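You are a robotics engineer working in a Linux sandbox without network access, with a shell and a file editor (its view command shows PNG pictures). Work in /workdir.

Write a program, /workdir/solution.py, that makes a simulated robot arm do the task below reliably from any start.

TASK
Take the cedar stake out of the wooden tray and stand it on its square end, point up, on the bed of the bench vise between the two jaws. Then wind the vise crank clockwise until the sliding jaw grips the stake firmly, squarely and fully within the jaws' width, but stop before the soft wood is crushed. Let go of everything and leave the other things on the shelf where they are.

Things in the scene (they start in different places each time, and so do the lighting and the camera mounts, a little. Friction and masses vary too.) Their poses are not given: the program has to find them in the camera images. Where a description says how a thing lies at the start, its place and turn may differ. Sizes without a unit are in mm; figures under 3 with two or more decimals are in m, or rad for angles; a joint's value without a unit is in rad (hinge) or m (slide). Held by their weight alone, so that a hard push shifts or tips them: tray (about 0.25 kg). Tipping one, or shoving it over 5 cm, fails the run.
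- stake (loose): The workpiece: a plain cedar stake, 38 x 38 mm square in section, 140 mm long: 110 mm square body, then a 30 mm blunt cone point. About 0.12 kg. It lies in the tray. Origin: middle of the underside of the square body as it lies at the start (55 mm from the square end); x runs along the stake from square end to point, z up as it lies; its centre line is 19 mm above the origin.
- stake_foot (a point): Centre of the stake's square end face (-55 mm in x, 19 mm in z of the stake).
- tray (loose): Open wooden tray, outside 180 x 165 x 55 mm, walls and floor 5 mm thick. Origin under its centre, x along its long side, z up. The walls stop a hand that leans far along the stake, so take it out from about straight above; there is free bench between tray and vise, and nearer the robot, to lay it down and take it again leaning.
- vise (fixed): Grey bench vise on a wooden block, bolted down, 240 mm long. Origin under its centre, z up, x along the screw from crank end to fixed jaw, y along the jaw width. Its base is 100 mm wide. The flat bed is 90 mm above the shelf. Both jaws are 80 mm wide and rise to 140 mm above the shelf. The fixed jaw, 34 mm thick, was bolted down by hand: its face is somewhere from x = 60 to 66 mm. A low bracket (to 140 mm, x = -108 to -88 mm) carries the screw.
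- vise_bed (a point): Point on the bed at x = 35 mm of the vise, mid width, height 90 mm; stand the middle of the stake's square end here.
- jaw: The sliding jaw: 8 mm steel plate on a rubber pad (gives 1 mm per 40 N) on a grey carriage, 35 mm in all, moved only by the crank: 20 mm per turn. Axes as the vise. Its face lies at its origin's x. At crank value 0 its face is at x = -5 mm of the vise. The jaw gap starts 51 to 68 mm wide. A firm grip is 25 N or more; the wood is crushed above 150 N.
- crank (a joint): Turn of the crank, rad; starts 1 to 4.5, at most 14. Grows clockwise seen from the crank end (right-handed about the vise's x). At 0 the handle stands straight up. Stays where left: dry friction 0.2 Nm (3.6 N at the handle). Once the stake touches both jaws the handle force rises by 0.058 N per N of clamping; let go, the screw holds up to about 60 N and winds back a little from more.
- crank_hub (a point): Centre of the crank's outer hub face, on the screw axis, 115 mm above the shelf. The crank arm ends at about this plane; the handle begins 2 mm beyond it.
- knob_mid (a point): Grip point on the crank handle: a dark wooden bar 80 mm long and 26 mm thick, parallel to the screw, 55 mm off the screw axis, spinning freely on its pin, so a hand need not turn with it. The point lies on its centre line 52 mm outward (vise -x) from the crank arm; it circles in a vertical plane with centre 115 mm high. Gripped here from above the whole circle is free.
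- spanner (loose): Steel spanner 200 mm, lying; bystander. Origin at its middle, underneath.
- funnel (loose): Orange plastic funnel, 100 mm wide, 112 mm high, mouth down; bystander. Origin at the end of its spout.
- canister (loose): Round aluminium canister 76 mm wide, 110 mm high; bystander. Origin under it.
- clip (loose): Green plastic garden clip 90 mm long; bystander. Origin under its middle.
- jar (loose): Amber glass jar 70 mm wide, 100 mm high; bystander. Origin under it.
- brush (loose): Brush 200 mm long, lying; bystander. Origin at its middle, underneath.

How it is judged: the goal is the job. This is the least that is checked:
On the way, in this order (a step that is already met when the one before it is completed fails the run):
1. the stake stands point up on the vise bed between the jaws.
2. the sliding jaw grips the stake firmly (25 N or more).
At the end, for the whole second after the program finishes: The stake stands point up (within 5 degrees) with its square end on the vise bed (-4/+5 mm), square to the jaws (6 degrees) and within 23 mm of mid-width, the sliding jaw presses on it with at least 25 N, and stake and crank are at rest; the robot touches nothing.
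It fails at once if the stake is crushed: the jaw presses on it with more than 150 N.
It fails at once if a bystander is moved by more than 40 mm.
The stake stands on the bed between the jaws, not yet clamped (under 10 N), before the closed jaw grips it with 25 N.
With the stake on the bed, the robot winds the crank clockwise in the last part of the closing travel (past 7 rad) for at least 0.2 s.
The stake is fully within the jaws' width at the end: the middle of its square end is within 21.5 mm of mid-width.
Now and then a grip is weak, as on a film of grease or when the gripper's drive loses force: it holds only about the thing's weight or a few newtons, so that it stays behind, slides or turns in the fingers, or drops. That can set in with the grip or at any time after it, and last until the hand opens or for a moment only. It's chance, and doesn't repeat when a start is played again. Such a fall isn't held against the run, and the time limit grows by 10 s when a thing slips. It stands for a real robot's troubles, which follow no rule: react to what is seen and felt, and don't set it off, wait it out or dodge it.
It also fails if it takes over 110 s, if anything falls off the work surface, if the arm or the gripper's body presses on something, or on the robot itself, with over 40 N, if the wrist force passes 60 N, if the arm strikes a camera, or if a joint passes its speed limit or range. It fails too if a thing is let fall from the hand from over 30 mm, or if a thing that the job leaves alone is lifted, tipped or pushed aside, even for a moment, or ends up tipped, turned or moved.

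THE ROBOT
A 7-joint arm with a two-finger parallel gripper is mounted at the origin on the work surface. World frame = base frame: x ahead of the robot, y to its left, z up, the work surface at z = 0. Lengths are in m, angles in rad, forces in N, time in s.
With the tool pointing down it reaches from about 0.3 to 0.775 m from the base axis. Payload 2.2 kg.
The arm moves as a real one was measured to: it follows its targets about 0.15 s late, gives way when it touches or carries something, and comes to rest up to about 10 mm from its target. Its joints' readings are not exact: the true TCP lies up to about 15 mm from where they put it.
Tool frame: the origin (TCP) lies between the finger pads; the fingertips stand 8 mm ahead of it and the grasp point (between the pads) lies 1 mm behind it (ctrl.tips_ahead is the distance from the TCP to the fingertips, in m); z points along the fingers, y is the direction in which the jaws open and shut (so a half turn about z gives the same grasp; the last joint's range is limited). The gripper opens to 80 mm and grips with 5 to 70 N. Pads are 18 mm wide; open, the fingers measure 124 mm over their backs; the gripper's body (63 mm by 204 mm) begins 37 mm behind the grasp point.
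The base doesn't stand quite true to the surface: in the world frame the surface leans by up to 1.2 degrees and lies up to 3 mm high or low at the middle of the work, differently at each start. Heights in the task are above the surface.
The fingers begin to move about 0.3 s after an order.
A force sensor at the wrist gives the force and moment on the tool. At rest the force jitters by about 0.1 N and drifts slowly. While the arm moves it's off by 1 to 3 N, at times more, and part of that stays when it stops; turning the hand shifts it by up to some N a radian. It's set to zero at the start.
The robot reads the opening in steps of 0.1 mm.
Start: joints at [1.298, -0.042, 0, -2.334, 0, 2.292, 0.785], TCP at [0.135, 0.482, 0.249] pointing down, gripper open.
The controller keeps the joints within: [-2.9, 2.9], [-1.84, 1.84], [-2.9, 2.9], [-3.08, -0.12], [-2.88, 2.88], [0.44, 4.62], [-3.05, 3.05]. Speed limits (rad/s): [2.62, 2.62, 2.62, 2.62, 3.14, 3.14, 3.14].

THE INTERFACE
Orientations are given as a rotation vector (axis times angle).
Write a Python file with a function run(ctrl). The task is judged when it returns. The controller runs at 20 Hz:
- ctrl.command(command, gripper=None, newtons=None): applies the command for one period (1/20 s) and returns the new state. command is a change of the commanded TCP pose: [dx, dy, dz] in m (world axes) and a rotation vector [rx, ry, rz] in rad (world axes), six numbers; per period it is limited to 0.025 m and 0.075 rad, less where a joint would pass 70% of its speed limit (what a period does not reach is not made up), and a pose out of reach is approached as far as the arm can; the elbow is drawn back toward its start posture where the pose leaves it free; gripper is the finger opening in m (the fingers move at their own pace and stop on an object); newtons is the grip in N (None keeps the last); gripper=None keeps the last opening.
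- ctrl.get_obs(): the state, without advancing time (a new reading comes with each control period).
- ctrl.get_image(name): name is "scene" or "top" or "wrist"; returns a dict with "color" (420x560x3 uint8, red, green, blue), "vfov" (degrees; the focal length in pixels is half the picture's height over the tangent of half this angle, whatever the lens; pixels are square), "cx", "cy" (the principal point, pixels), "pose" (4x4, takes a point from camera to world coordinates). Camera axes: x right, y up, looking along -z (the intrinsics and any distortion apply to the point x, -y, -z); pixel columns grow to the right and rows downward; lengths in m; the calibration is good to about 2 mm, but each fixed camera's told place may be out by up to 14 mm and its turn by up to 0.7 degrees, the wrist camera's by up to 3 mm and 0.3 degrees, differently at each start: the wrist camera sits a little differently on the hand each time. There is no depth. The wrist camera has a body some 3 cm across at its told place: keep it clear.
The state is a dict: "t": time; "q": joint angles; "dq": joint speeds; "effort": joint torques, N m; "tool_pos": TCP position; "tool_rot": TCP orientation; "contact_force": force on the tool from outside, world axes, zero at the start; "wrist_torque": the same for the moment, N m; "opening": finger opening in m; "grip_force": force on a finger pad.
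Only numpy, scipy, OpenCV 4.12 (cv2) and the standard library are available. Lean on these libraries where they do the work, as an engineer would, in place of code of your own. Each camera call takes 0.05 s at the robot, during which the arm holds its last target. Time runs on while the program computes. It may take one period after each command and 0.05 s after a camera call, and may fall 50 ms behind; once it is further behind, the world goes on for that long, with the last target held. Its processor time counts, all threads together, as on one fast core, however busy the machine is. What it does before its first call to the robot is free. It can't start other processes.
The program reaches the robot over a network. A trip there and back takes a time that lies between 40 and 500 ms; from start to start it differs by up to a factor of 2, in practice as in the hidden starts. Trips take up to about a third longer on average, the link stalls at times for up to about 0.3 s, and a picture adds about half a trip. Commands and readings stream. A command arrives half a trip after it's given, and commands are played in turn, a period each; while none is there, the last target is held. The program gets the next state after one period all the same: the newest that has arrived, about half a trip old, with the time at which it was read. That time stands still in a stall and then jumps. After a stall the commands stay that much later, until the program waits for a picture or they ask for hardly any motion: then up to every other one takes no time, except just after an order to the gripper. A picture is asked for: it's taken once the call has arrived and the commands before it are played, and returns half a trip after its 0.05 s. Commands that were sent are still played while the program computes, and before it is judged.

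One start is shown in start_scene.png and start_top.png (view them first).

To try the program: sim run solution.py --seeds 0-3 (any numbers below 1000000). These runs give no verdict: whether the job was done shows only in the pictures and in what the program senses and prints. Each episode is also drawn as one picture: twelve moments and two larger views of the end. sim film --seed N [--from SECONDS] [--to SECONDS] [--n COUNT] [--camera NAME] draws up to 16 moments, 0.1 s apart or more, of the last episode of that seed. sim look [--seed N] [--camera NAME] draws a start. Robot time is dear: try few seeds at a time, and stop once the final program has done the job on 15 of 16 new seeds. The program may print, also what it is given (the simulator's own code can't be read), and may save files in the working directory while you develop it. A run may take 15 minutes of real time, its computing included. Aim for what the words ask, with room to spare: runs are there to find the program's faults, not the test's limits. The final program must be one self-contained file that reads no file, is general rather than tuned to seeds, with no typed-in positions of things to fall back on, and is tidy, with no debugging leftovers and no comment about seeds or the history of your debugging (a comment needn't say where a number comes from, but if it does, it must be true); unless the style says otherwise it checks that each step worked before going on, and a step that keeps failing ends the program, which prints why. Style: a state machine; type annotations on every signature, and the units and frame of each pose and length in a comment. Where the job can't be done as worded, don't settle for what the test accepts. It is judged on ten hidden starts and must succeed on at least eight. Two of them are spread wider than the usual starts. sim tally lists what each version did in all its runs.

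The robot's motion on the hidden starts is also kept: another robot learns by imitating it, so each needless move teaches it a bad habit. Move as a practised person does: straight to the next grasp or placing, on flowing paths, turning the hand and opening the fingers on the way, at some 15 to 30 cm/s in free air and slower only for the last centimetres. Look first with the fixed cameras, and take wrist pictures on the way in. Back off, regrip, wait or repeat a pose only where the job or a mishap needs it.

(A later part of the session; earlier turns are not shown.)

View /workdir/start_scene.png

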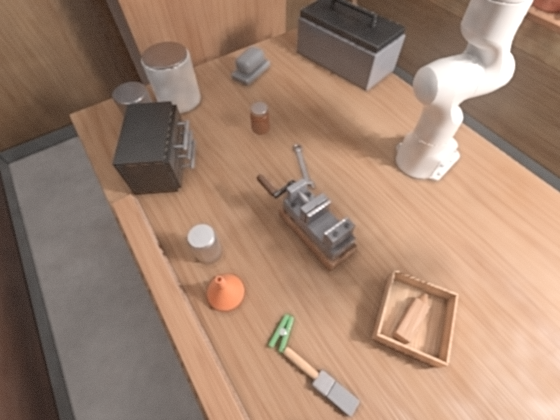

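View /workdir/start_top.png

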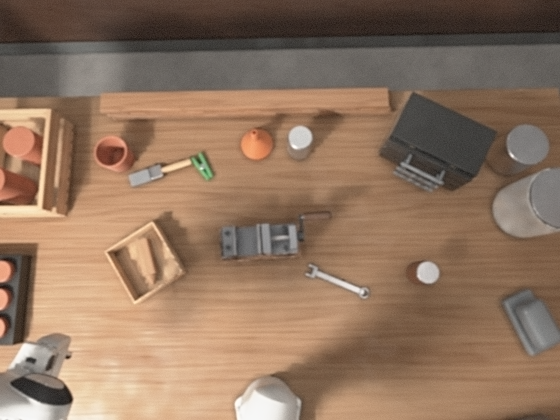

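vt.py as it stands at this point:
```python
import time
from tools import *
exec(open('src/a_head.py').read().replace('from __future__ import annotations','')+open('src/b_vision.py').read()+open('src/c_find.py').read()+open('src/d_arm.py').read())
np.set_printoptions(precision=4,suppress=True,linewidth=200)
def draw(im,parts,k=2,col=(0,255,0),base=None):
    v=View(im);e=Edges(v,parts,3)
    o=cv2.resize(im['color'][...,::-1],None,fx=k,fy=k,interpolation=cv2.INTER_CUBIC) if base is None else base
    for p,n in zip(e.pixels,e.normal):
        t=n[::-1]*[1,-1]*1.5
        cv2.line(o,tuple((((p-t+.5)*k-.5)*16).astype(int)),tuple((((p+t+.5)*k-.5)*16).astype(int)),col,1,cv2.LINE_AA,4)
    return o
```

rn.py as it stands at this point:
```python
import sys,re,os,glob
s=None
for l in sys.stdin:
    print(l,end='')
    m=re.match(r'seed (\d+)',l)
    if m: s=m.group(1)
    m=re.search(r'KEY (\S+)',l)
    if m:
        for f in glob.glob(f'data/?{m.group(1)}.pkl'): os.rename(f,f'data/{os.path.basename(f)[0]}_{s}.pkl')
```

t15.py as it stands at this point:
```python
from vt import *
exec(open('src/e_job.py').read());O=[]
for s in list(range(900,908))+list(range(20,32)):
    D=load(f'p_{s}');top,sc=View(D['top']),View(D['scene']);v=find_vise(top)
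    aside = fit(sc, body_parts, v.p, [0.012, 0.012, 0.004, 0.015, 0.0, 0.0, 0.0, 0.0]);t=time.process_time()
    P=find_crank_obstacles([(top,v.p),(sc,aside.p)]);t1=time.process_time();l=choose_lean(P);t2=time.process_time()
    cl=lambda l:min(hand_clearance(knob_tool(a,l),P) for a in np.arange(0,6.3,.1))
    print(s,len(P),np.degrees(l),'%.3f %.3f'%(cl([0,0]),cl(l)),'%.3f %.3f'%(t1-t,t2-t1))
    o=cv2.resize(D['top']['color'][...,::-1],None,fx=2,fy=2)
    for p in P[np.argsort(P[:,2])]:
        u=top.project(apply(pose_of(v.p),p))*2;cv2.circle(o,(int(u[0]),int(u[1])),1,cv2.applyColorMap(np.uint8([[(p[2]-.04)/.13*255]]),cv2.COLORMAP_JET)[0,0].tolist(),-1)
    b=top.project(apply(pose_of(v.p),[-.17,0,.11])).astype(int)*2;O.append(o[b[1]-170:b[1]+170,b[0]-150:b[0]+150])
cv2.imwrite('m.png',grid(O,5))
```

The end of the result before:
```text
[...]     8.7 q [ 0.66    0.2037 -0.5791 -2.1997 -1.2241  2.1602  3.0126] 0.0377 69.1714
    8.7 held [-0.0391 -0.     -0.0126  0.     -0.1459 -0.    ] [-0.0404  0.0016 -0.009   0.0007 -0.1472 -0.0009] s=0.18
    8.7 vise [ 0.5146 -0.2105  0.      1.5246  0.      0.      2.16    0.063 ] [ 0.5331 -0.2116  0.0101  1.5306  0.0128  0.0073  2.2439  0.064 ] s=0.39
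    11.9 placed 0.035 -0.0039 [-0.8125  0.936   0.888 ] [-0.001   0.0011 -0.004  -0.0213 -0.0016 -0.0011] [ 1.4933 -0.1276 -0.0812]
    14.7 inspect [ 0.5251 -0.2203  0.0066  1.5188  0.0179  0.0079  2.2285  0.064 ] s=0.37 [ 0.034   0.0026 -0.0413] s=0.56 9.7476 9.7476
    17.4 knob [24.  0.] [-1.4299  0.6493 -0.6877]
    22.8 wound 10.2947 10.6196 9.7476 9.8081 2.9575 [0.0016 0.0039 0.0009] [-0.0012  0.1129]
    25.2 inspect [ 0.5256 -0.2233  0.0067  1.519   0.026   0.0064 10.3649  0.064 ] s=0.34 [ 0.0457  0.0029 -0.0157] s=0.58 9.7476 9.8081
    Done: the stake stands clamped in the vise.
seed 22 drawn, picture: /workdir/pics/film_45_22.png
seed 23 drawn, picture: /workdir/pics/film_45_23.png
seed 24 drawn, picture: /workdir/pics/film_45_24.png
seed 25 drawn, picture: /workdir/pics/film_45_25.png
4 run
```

```bash
cd /workdir; cat >> vt.py <<'E'
exec(open('src/e_job.py').read())
def tool_obs(o): return moved(np.eye(4),np.r_[o['tool_pos'],o['tool_rot']])
def wr(D,k):
    W=[x for x in D['im'] if x[1]=='wrist'];mount=np.linalg.inv(tool_obs(W[0][3]))@W[0][2]['pose']
    im=W[k][2];v=View(im);tool=v.pose@np.linalg.inv(mount);return im,v,tool,finger_parts(tool,W[k][3]['opening'])
def dg(D,n): return [x[1:] for x in D['dbg'] if x[0]==n]
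E
cat > t16.py <<'E'
from vt import *
O=[];O2=[]
for s in (22,23,24,25):
    D=load(f'r_{s}');im,v,tool,fp=wr(D,2);pr,(f,_)=dg(D,'held')[0]
    m=lambda p,e:join(stake_parts(tool@FINGERS_DOWN@pose_of(p),e),fp)
    o=draw(im,m(f,v.eye),3);o=draw(im,m(pr+[0,f[1],0,0,0,0],v.eye),3,(255,0,0),o);O.append(o[520:,100:1000])
    if s in(22,25):
      for k,(a,b,*_) in enumerate(dg(D,'inspect')):
        im,v,tool,fp=wr(D,3+k);O2.append(draw(im,join(vise_parts(a[0],v.eye),stake_parts(standing(a[0],*b[0]),v.eye),fp),2)[:,250:750])
cv2.imwrite('m.png',grid(O,2));cv2.imwrite('m2.png',grid(O2,4))
E
python3 t16.py
```

View /workdir/m.png

View /workdir/m2.png

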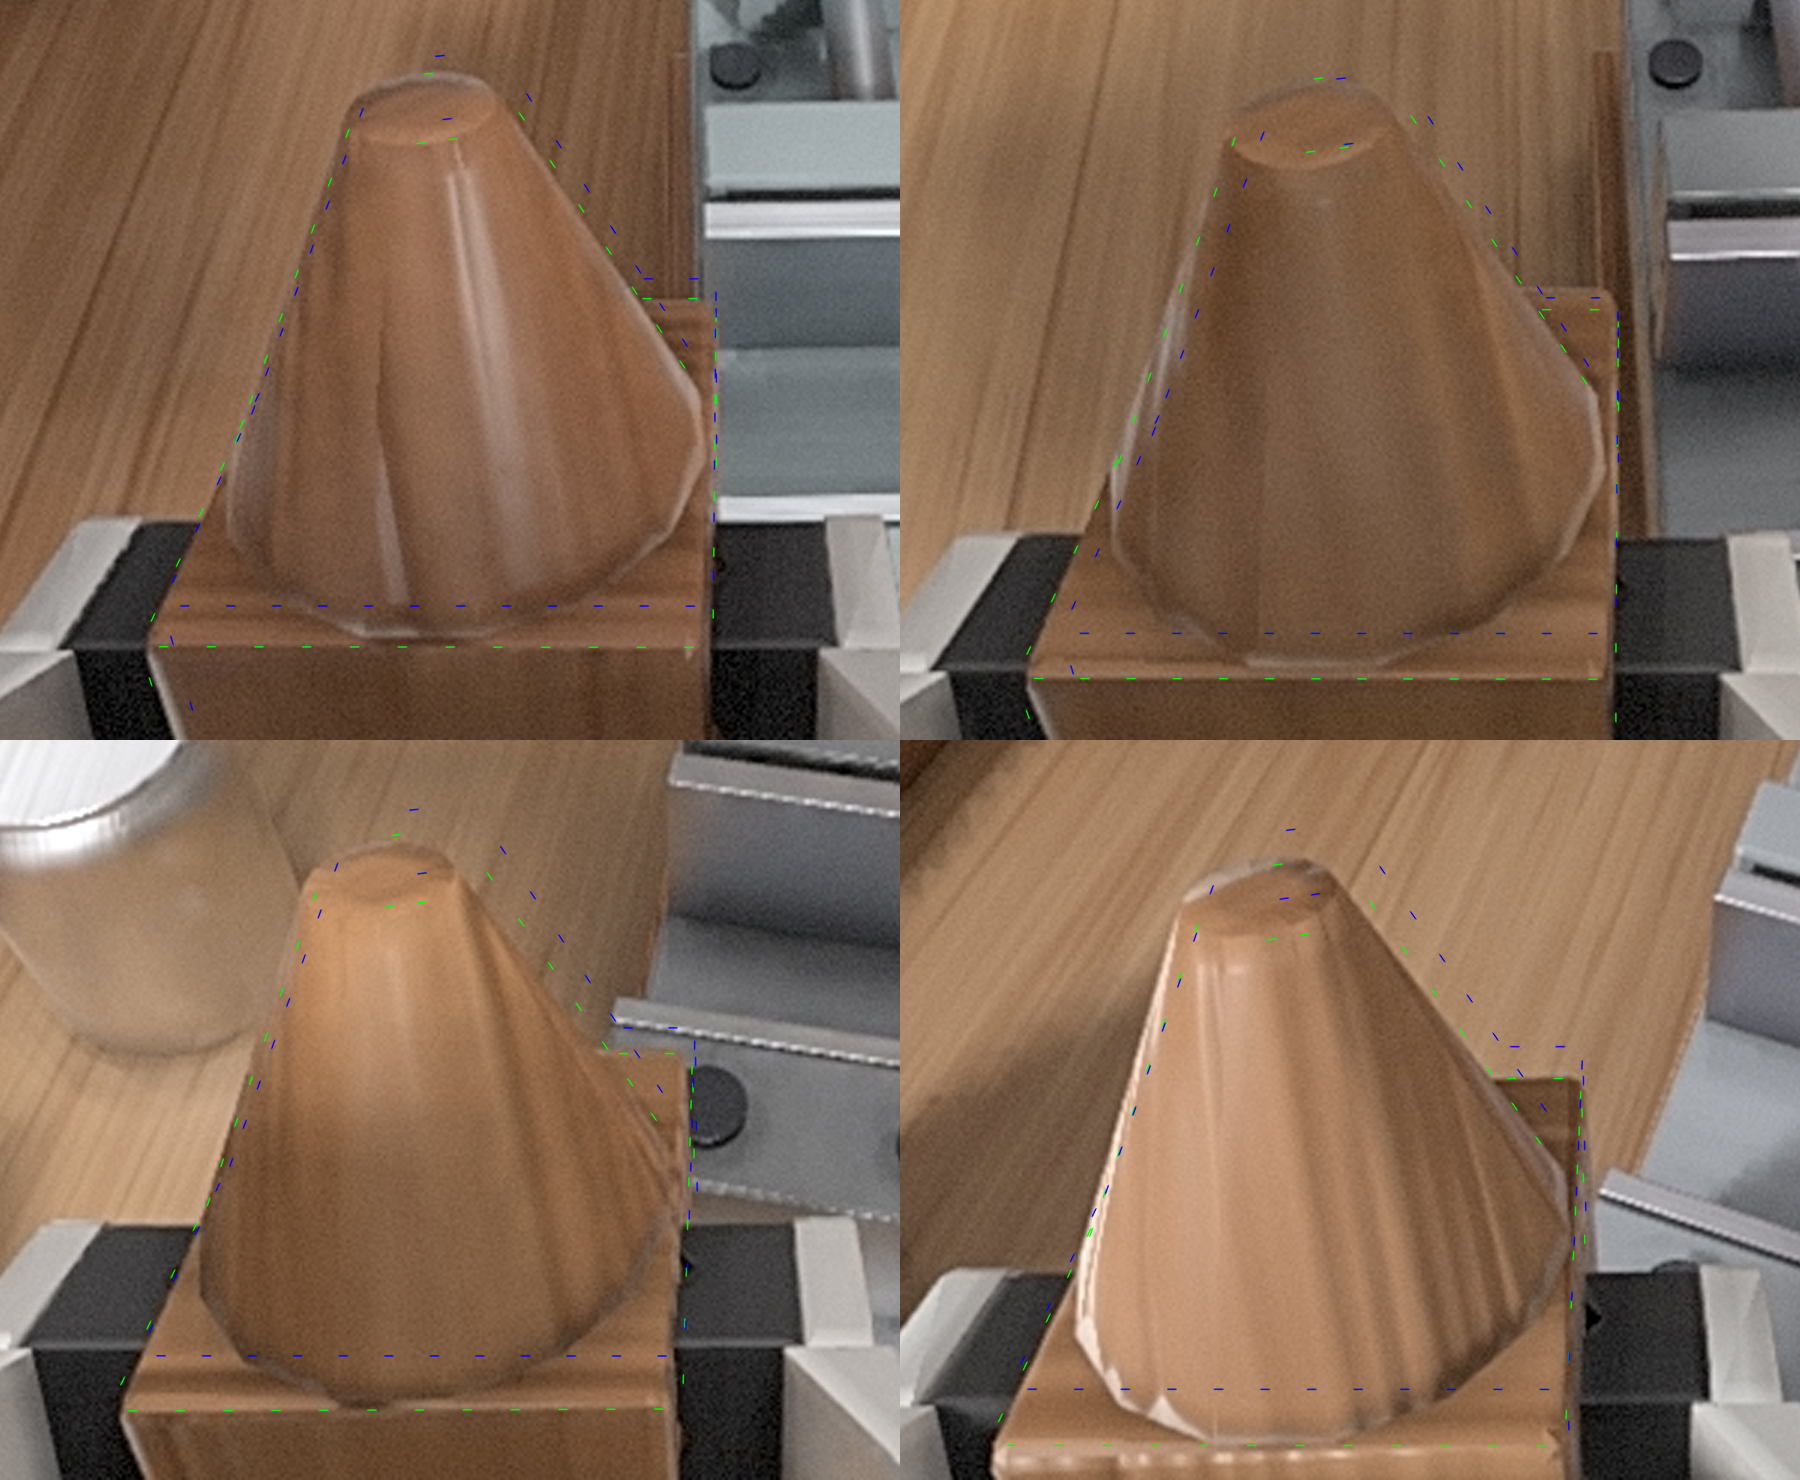

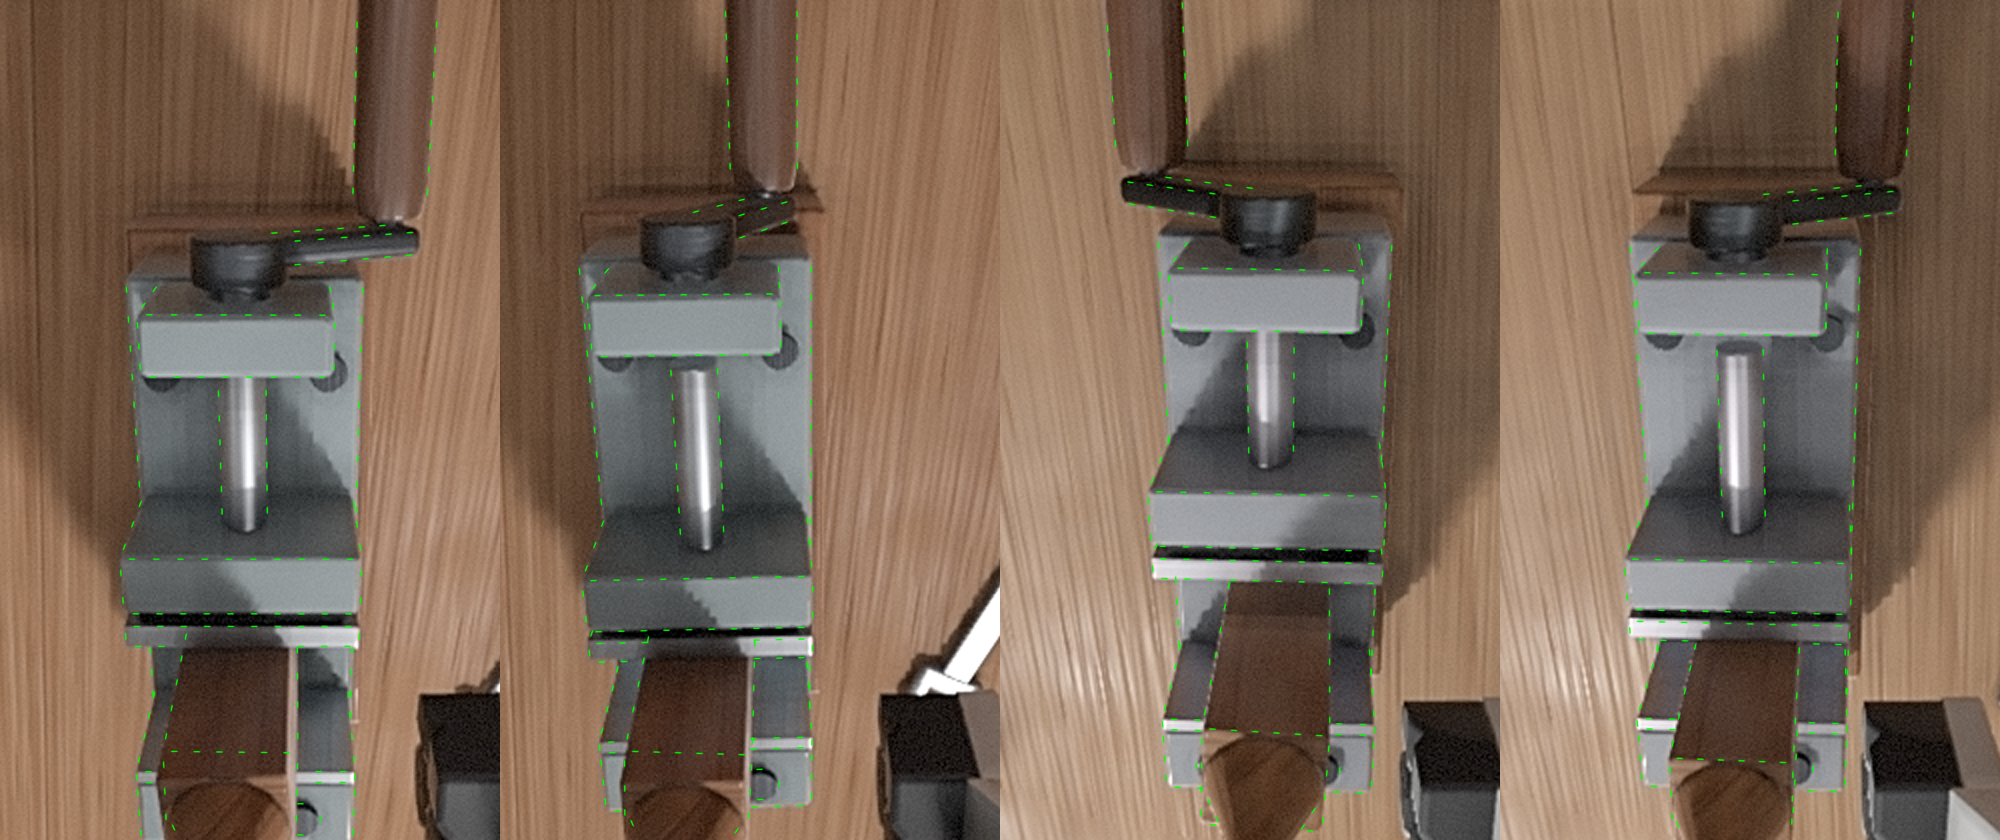

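```bash
cd /workdir; cat src/[a-e]_*.py src/z_dev.py > x.py; cat >> x.py <<'E'
def _g(self):
    arm=self.arm; hand=self.grasp_hand(); arm.ctrl.D['S']=self.stake; arm.ctrl.D['T']=self.tray
    arm.wait(never,.6); arm.look('wrist')
    arm.move([raised(hand,.05)]); arm.wait(never,.6); arm.look('wrist')
    arm.move([hand],[.09]); arm.wait(never,.6); arm.look('wrist'); arm.free=False
    arm.fingers(0,70); arm.wait(never,1); arm.look('wrist'); arm.free=True
    arm.move([raised(hand,.1)]); arm.wait(never,.3); arm.look('wrist')
    h=raised(hand,.2);h[4]=-.8;h[3]=-1.2
    arm.move([h]); arm.wait(never,.3); arm.look('wrist')
    return State.DONE
Job.grasp=_g
E
sim run x.py --seeds 23 | python3 rn.py; cat > t17.py <<'E'
from vt import *
D=load('r_23');S=D['S'];O=[]
for k in range(1,8):
    im,v,tool,fp=wr(D,k);H=tool@FINGERS_DOWN
    if k<=5: pr=params_of(np.linalg.inv(H)@S)
    ob=[blank(tray_parts(D['T']))] if k<=5 else []
    m=lambda p,e:join(stake_parts(H@pose_of(p),e),fp,*ob)
    f=fit(v,m,pr,[.003,.003,.003,.01,.002,.005]);f2=fit(v,m,f.p,[.002,.001,.002,.005,.05,.005])
    t=fit(v,lambda p,e:join(tray_model(p,e),fp),params_of(D['T']),[.002,.002,.003,.01,.005,.005])
    print(k,pr,(f.p-pr)[:3]*1e3,'%.2f'%f.score,(f2.p-pr)[[0,2,4]]*1e3,'%.2f'%f2.score,(t.p-params_of(D['T']))*1e3)
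    O.append(draw(im,m(f2.p,v.eye),2)[:,:800])
cv2.imwrite('m.png',grid(O[1:],3))
E
python3 t17.py
```

View /workdir/m.png

```text
seed 23: ran (15.17 s, 0.46 s of it while the program computed)
  peaks (forces smoothed over 0.04 s; joint_speed as a share of its limit): {'wrist_N': 6.2, 'joint_speed': 0.6}
  printed:
    3.9 stake [0.5574 0.2307 0.024  0.2094 0.     0.    ] [0.5645 0.2407 0.031  0.1741 0.     0.    ] s=0.37 [ 0.5778  0.2672  0.0057  0.1847  0.0009 -0.0072] s=0.28 0.3129
    Done: the stake stands clamped in the vise.
    KEY 0.1754676
seed 23 drawn, picture: /workdir/pics/film_46_23.png
1 run
1 [-0.0159  0.0111 -0.1117 -0.052  -0.1162  0.006 ] [ 1.0499 -0.3836  1.5446] 0.37 [ 1.2621  2.0568 -5.8683] 0.37 [-0.0469 -0.0993 -0.3397  0.582  -0.0577  0.1959]
2 [-0.0161  0.0036 -0.1123 -0.0295 -0.1382 -0.0213] [ 1.1859 -0.9453  1.6562] 0.38 [ 1.4335  2.2919 -9.2187] 0.38 [ 0.3243 -0.3837 -0.3889 -0.0835 -2.3302  1.3311]
3 [-0.029   0.0008 -0.066   0.0018 -0.1485  0.0014] [ 1.4685 -0.6107  4.0508] 0.36 [1.4367 4.0996 0.3791] 0.36 [-1.0582 -1.3059 -3.4074 -2.3153 -0.007   0.6471]
4 [-0.0354 -0.0013 -0.0165  0.0014 -0.1365  0.0006] [0.5697 2.4201 3.1988] 0.30 [0.4304 3.6582 8.4303] 0.30 [-1.4506 -1.4063 -0.7128 -1.2283 -0.3109  0.2337]
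5 [-0.0364  0.0012 -0.0104  0.0005 -0.1392  0.0004] [ 2.1667 -2.3724  5.2803] 0.25 [ 2.1721  6.4252 21.8515] 0.25 [-1.4184 -1.1912 -0.1229 -1.1534 -1.3182  0.8946]
6 [-0.0364  0.0012 -0.0104  0.0005 -0.1392  0.0004] [ 1.9091 -2.3998  5.2055] 0.43 [1.8337 5.469  4.3014] 0.43 [-2.0128 -0.7743  0.687   8.1641 -1.5509  0.5218]
7 [-0.0364  0.0012 -0.0104  0.0005 -0.1392  0.0004] [ 2.0143 -2.2713  5.2945] 0.36 [1.9922 5.6155 4.5629] 0.36 [-1.5161 -0.4376  1.0834  2.494  -0.2643 -0.0612]
```

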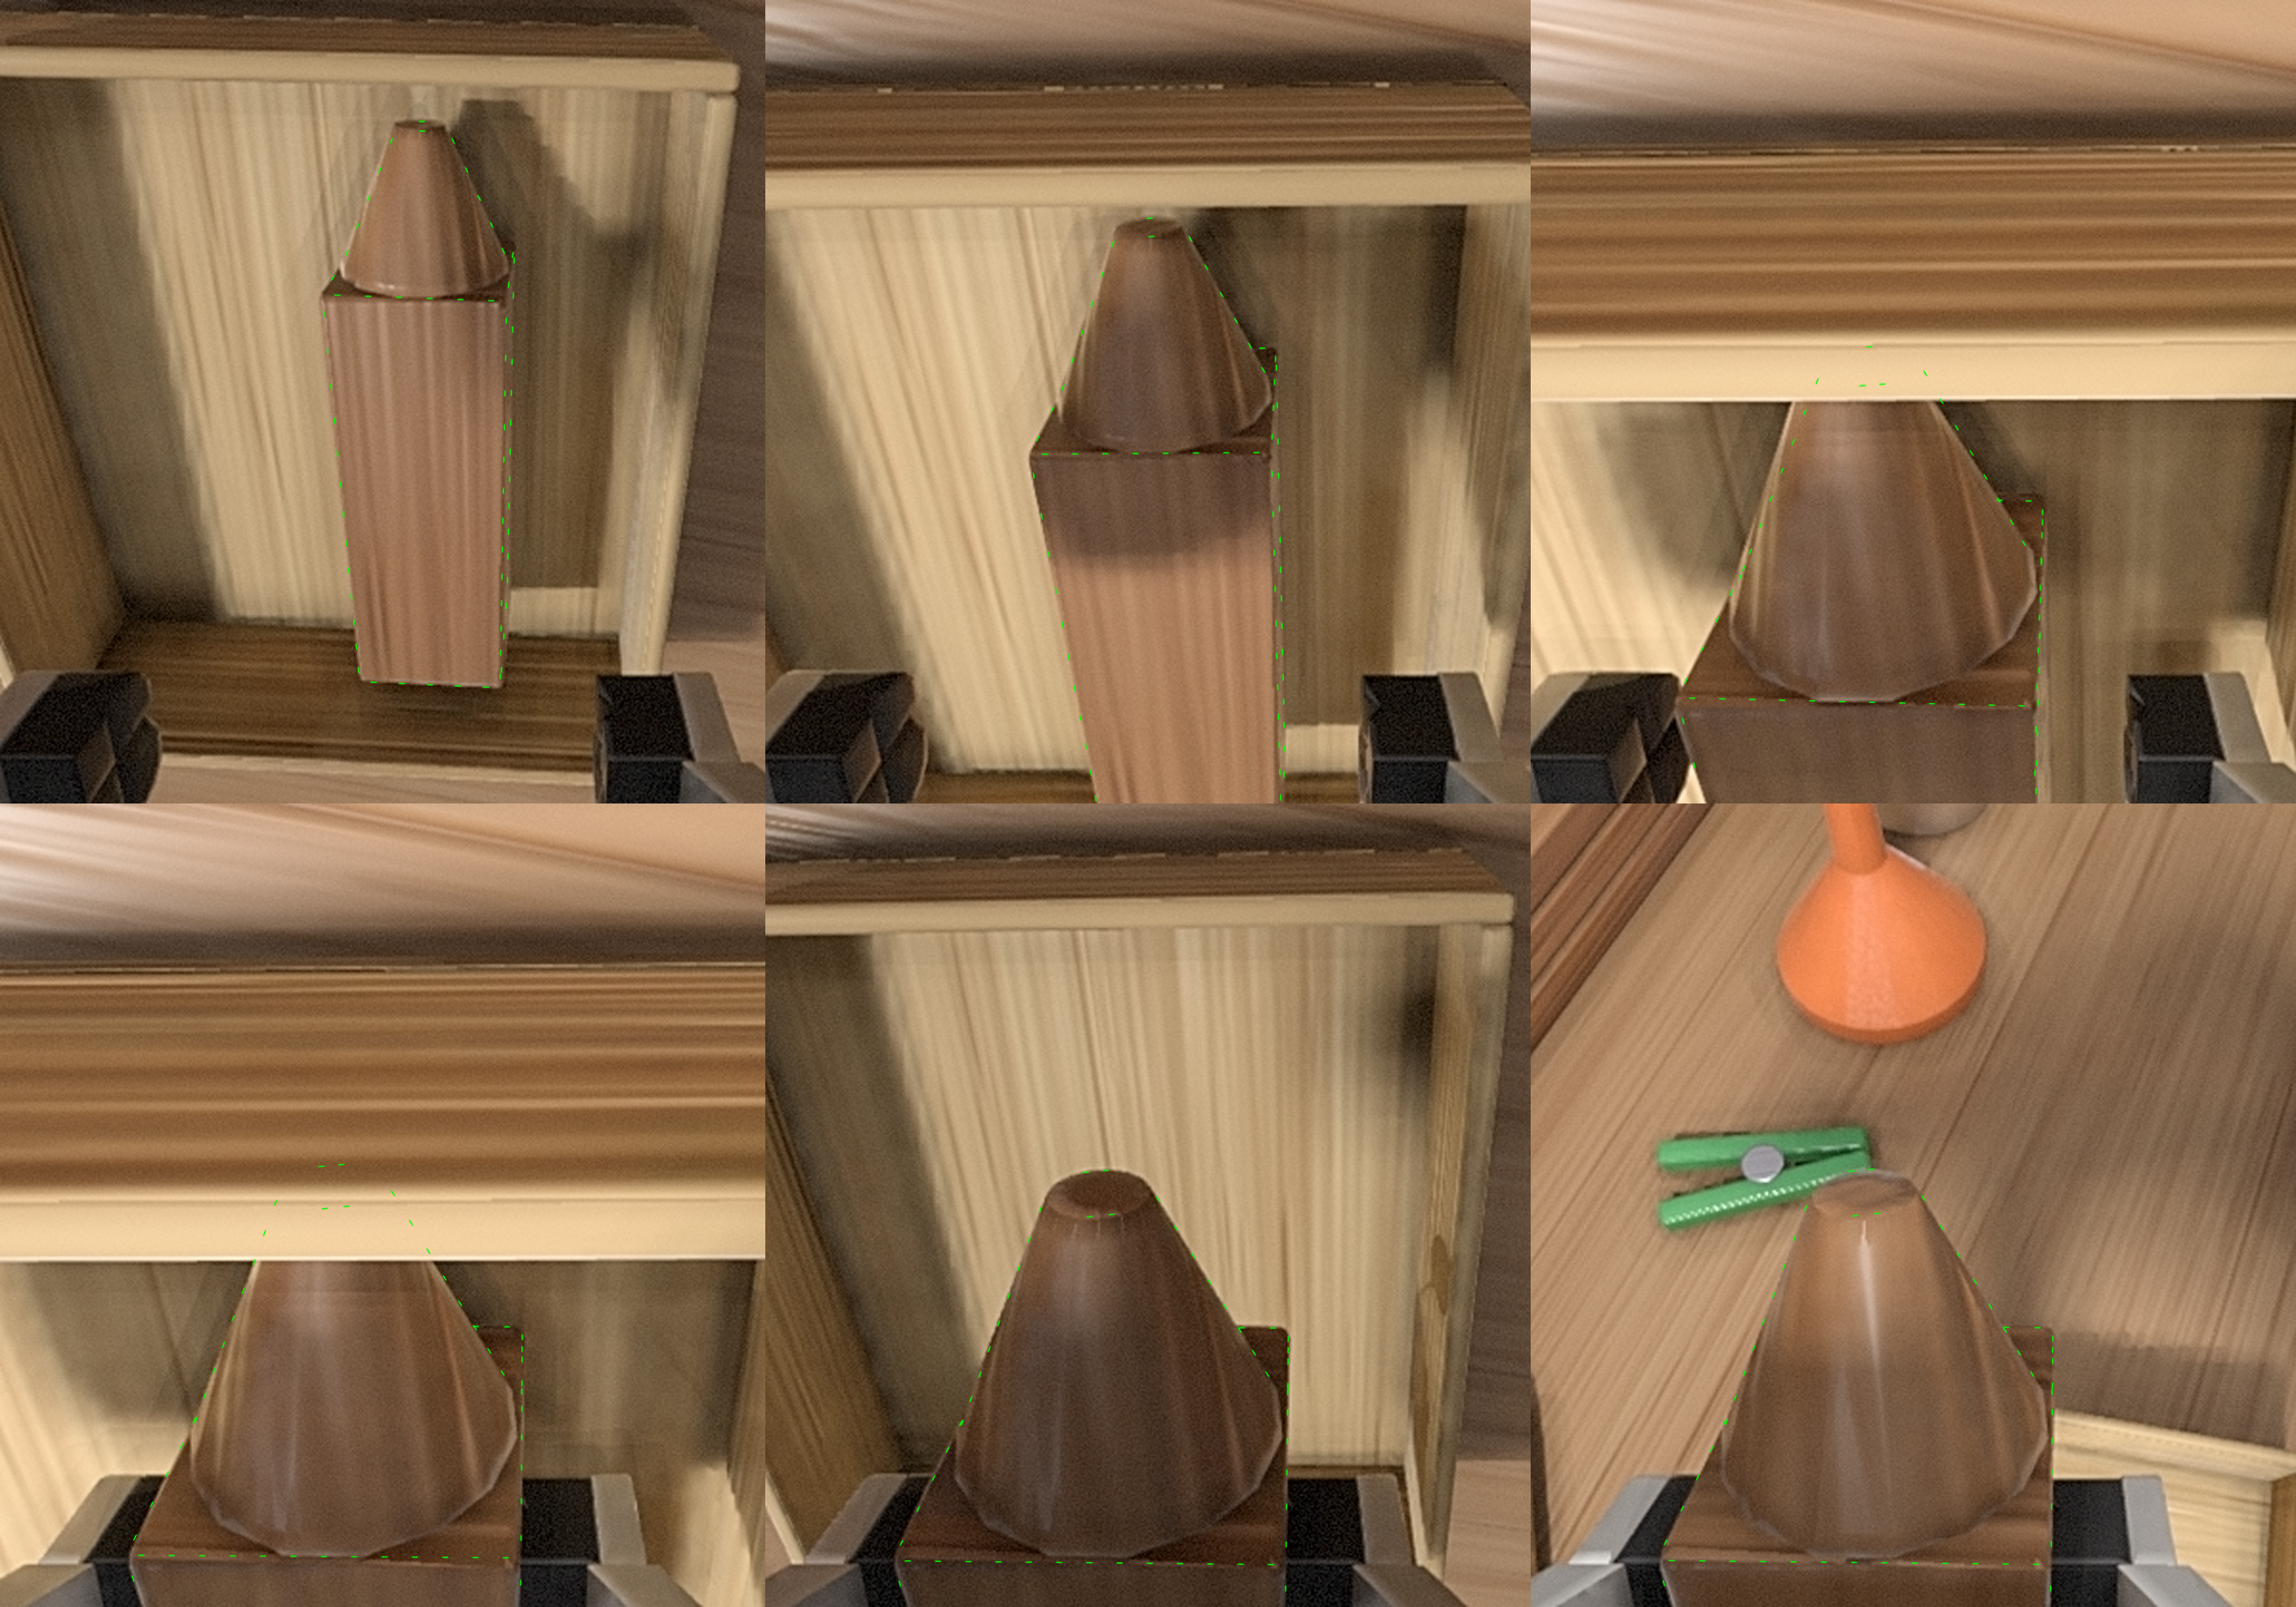

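```bash
cd /workdir; cat > t18.py <<'E'
from vt import *
from scipy.optimize import least_squares
D=load('e_24');K=(3,6,7,8,9,10,11,5);obs=[]
mount=np.linalg.inv(tool_obs(D['obs']))@D['wrist']['pose']
for k in K:
    n,im=D['im'][k];v=View(im)
    p=fit(v,vise_parts,np.array([.603,-.148,0.004,1.58,0,-.01,4.28,.060]),[.005,.005,.005,.02,.01,.01,0,0]).p
    e=Edges(v,vise_parts(p,v.eye),10);J=e.jacobian(vise_parts,p,np.r_[[.001]*6,0,0])[:,:6]/.001;Hs=J.T@J/len(J)*20
    obs.append((D['log'][n-1][1]['q'],v.pose@np.linalg.inv(mount),p[:6],np.linalg.cholesky(Hs).T))
def pred(x,q,tool,V):
    T,J=kinematics(q);true=moved(tool,J@x[:7])@moved(np.eye(4),x[7:13]);return params_of(tool@np.linalg.inv(true)@pose_of(V),1.5)
for sj in (1e-6,.005,.01,.02):
  def res(x): return np.r_[np.concatenate([W@(pred(x,q,t,x[13:])-p) for q,t,p,W in obs]),x[:7]/sj,x[7:10]/.002,x[10:13]/.004]
  r=least_squares(res,np.r_[np.zeros(13),obs[0][2]]);print(sj,r.cost,r.x*1e3)
for q,t,p,W in obs: print((pred(r.x,q,t,r.x[13:])-p)*1e3)
x=r.x
for s in (22,24,25):
    D=load(f'r_{s}');W=[a for a in D['im'] if a[1]=='wrist'];V=dg(D,'vise')[0][1][0][:6]
    qs=[W[2][3]['q']];n=[i for i,l in enumerate(D['log']) if l[1]['t']>W[2][3]['t']+1.7][0];qs.append(D['log'][n][1]['q'])
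    if len(W)>3: qs.append(W[3][3]['q'])
    P=[pred(x,q,kinematics(q)[0],V) for q in qs];print(s,'pred place-look',(P[1]-P[0])*1e3,qs[0],qs[1])
    if len(W)>3: print('  insp-look pred',(P[2]-P[0])*1e3,'seen',(dg(D,'inspect')[0][0][0][:6]-V)*1e3)
D=load('r_24');L=D['log'];a=np.mean([np.r_[l[1]['contact_force'],l[1]['wrist_torque']] for l in L[-9:-4]],0)
for l in L[-8:]:print(np.r_[l[1]['contact_force'],l[1]['wrist_torque']])
E
python3 t18.py
```

```text
Traceback (most recent call last):
  File "/workdir/t18.py", line 4, in <module>
    mount=np.linalg.inv(tool_obs(D['obs']))@D['wrist']['pose']
                                 ~^^^^^^^
KeyError: 'obs'
```

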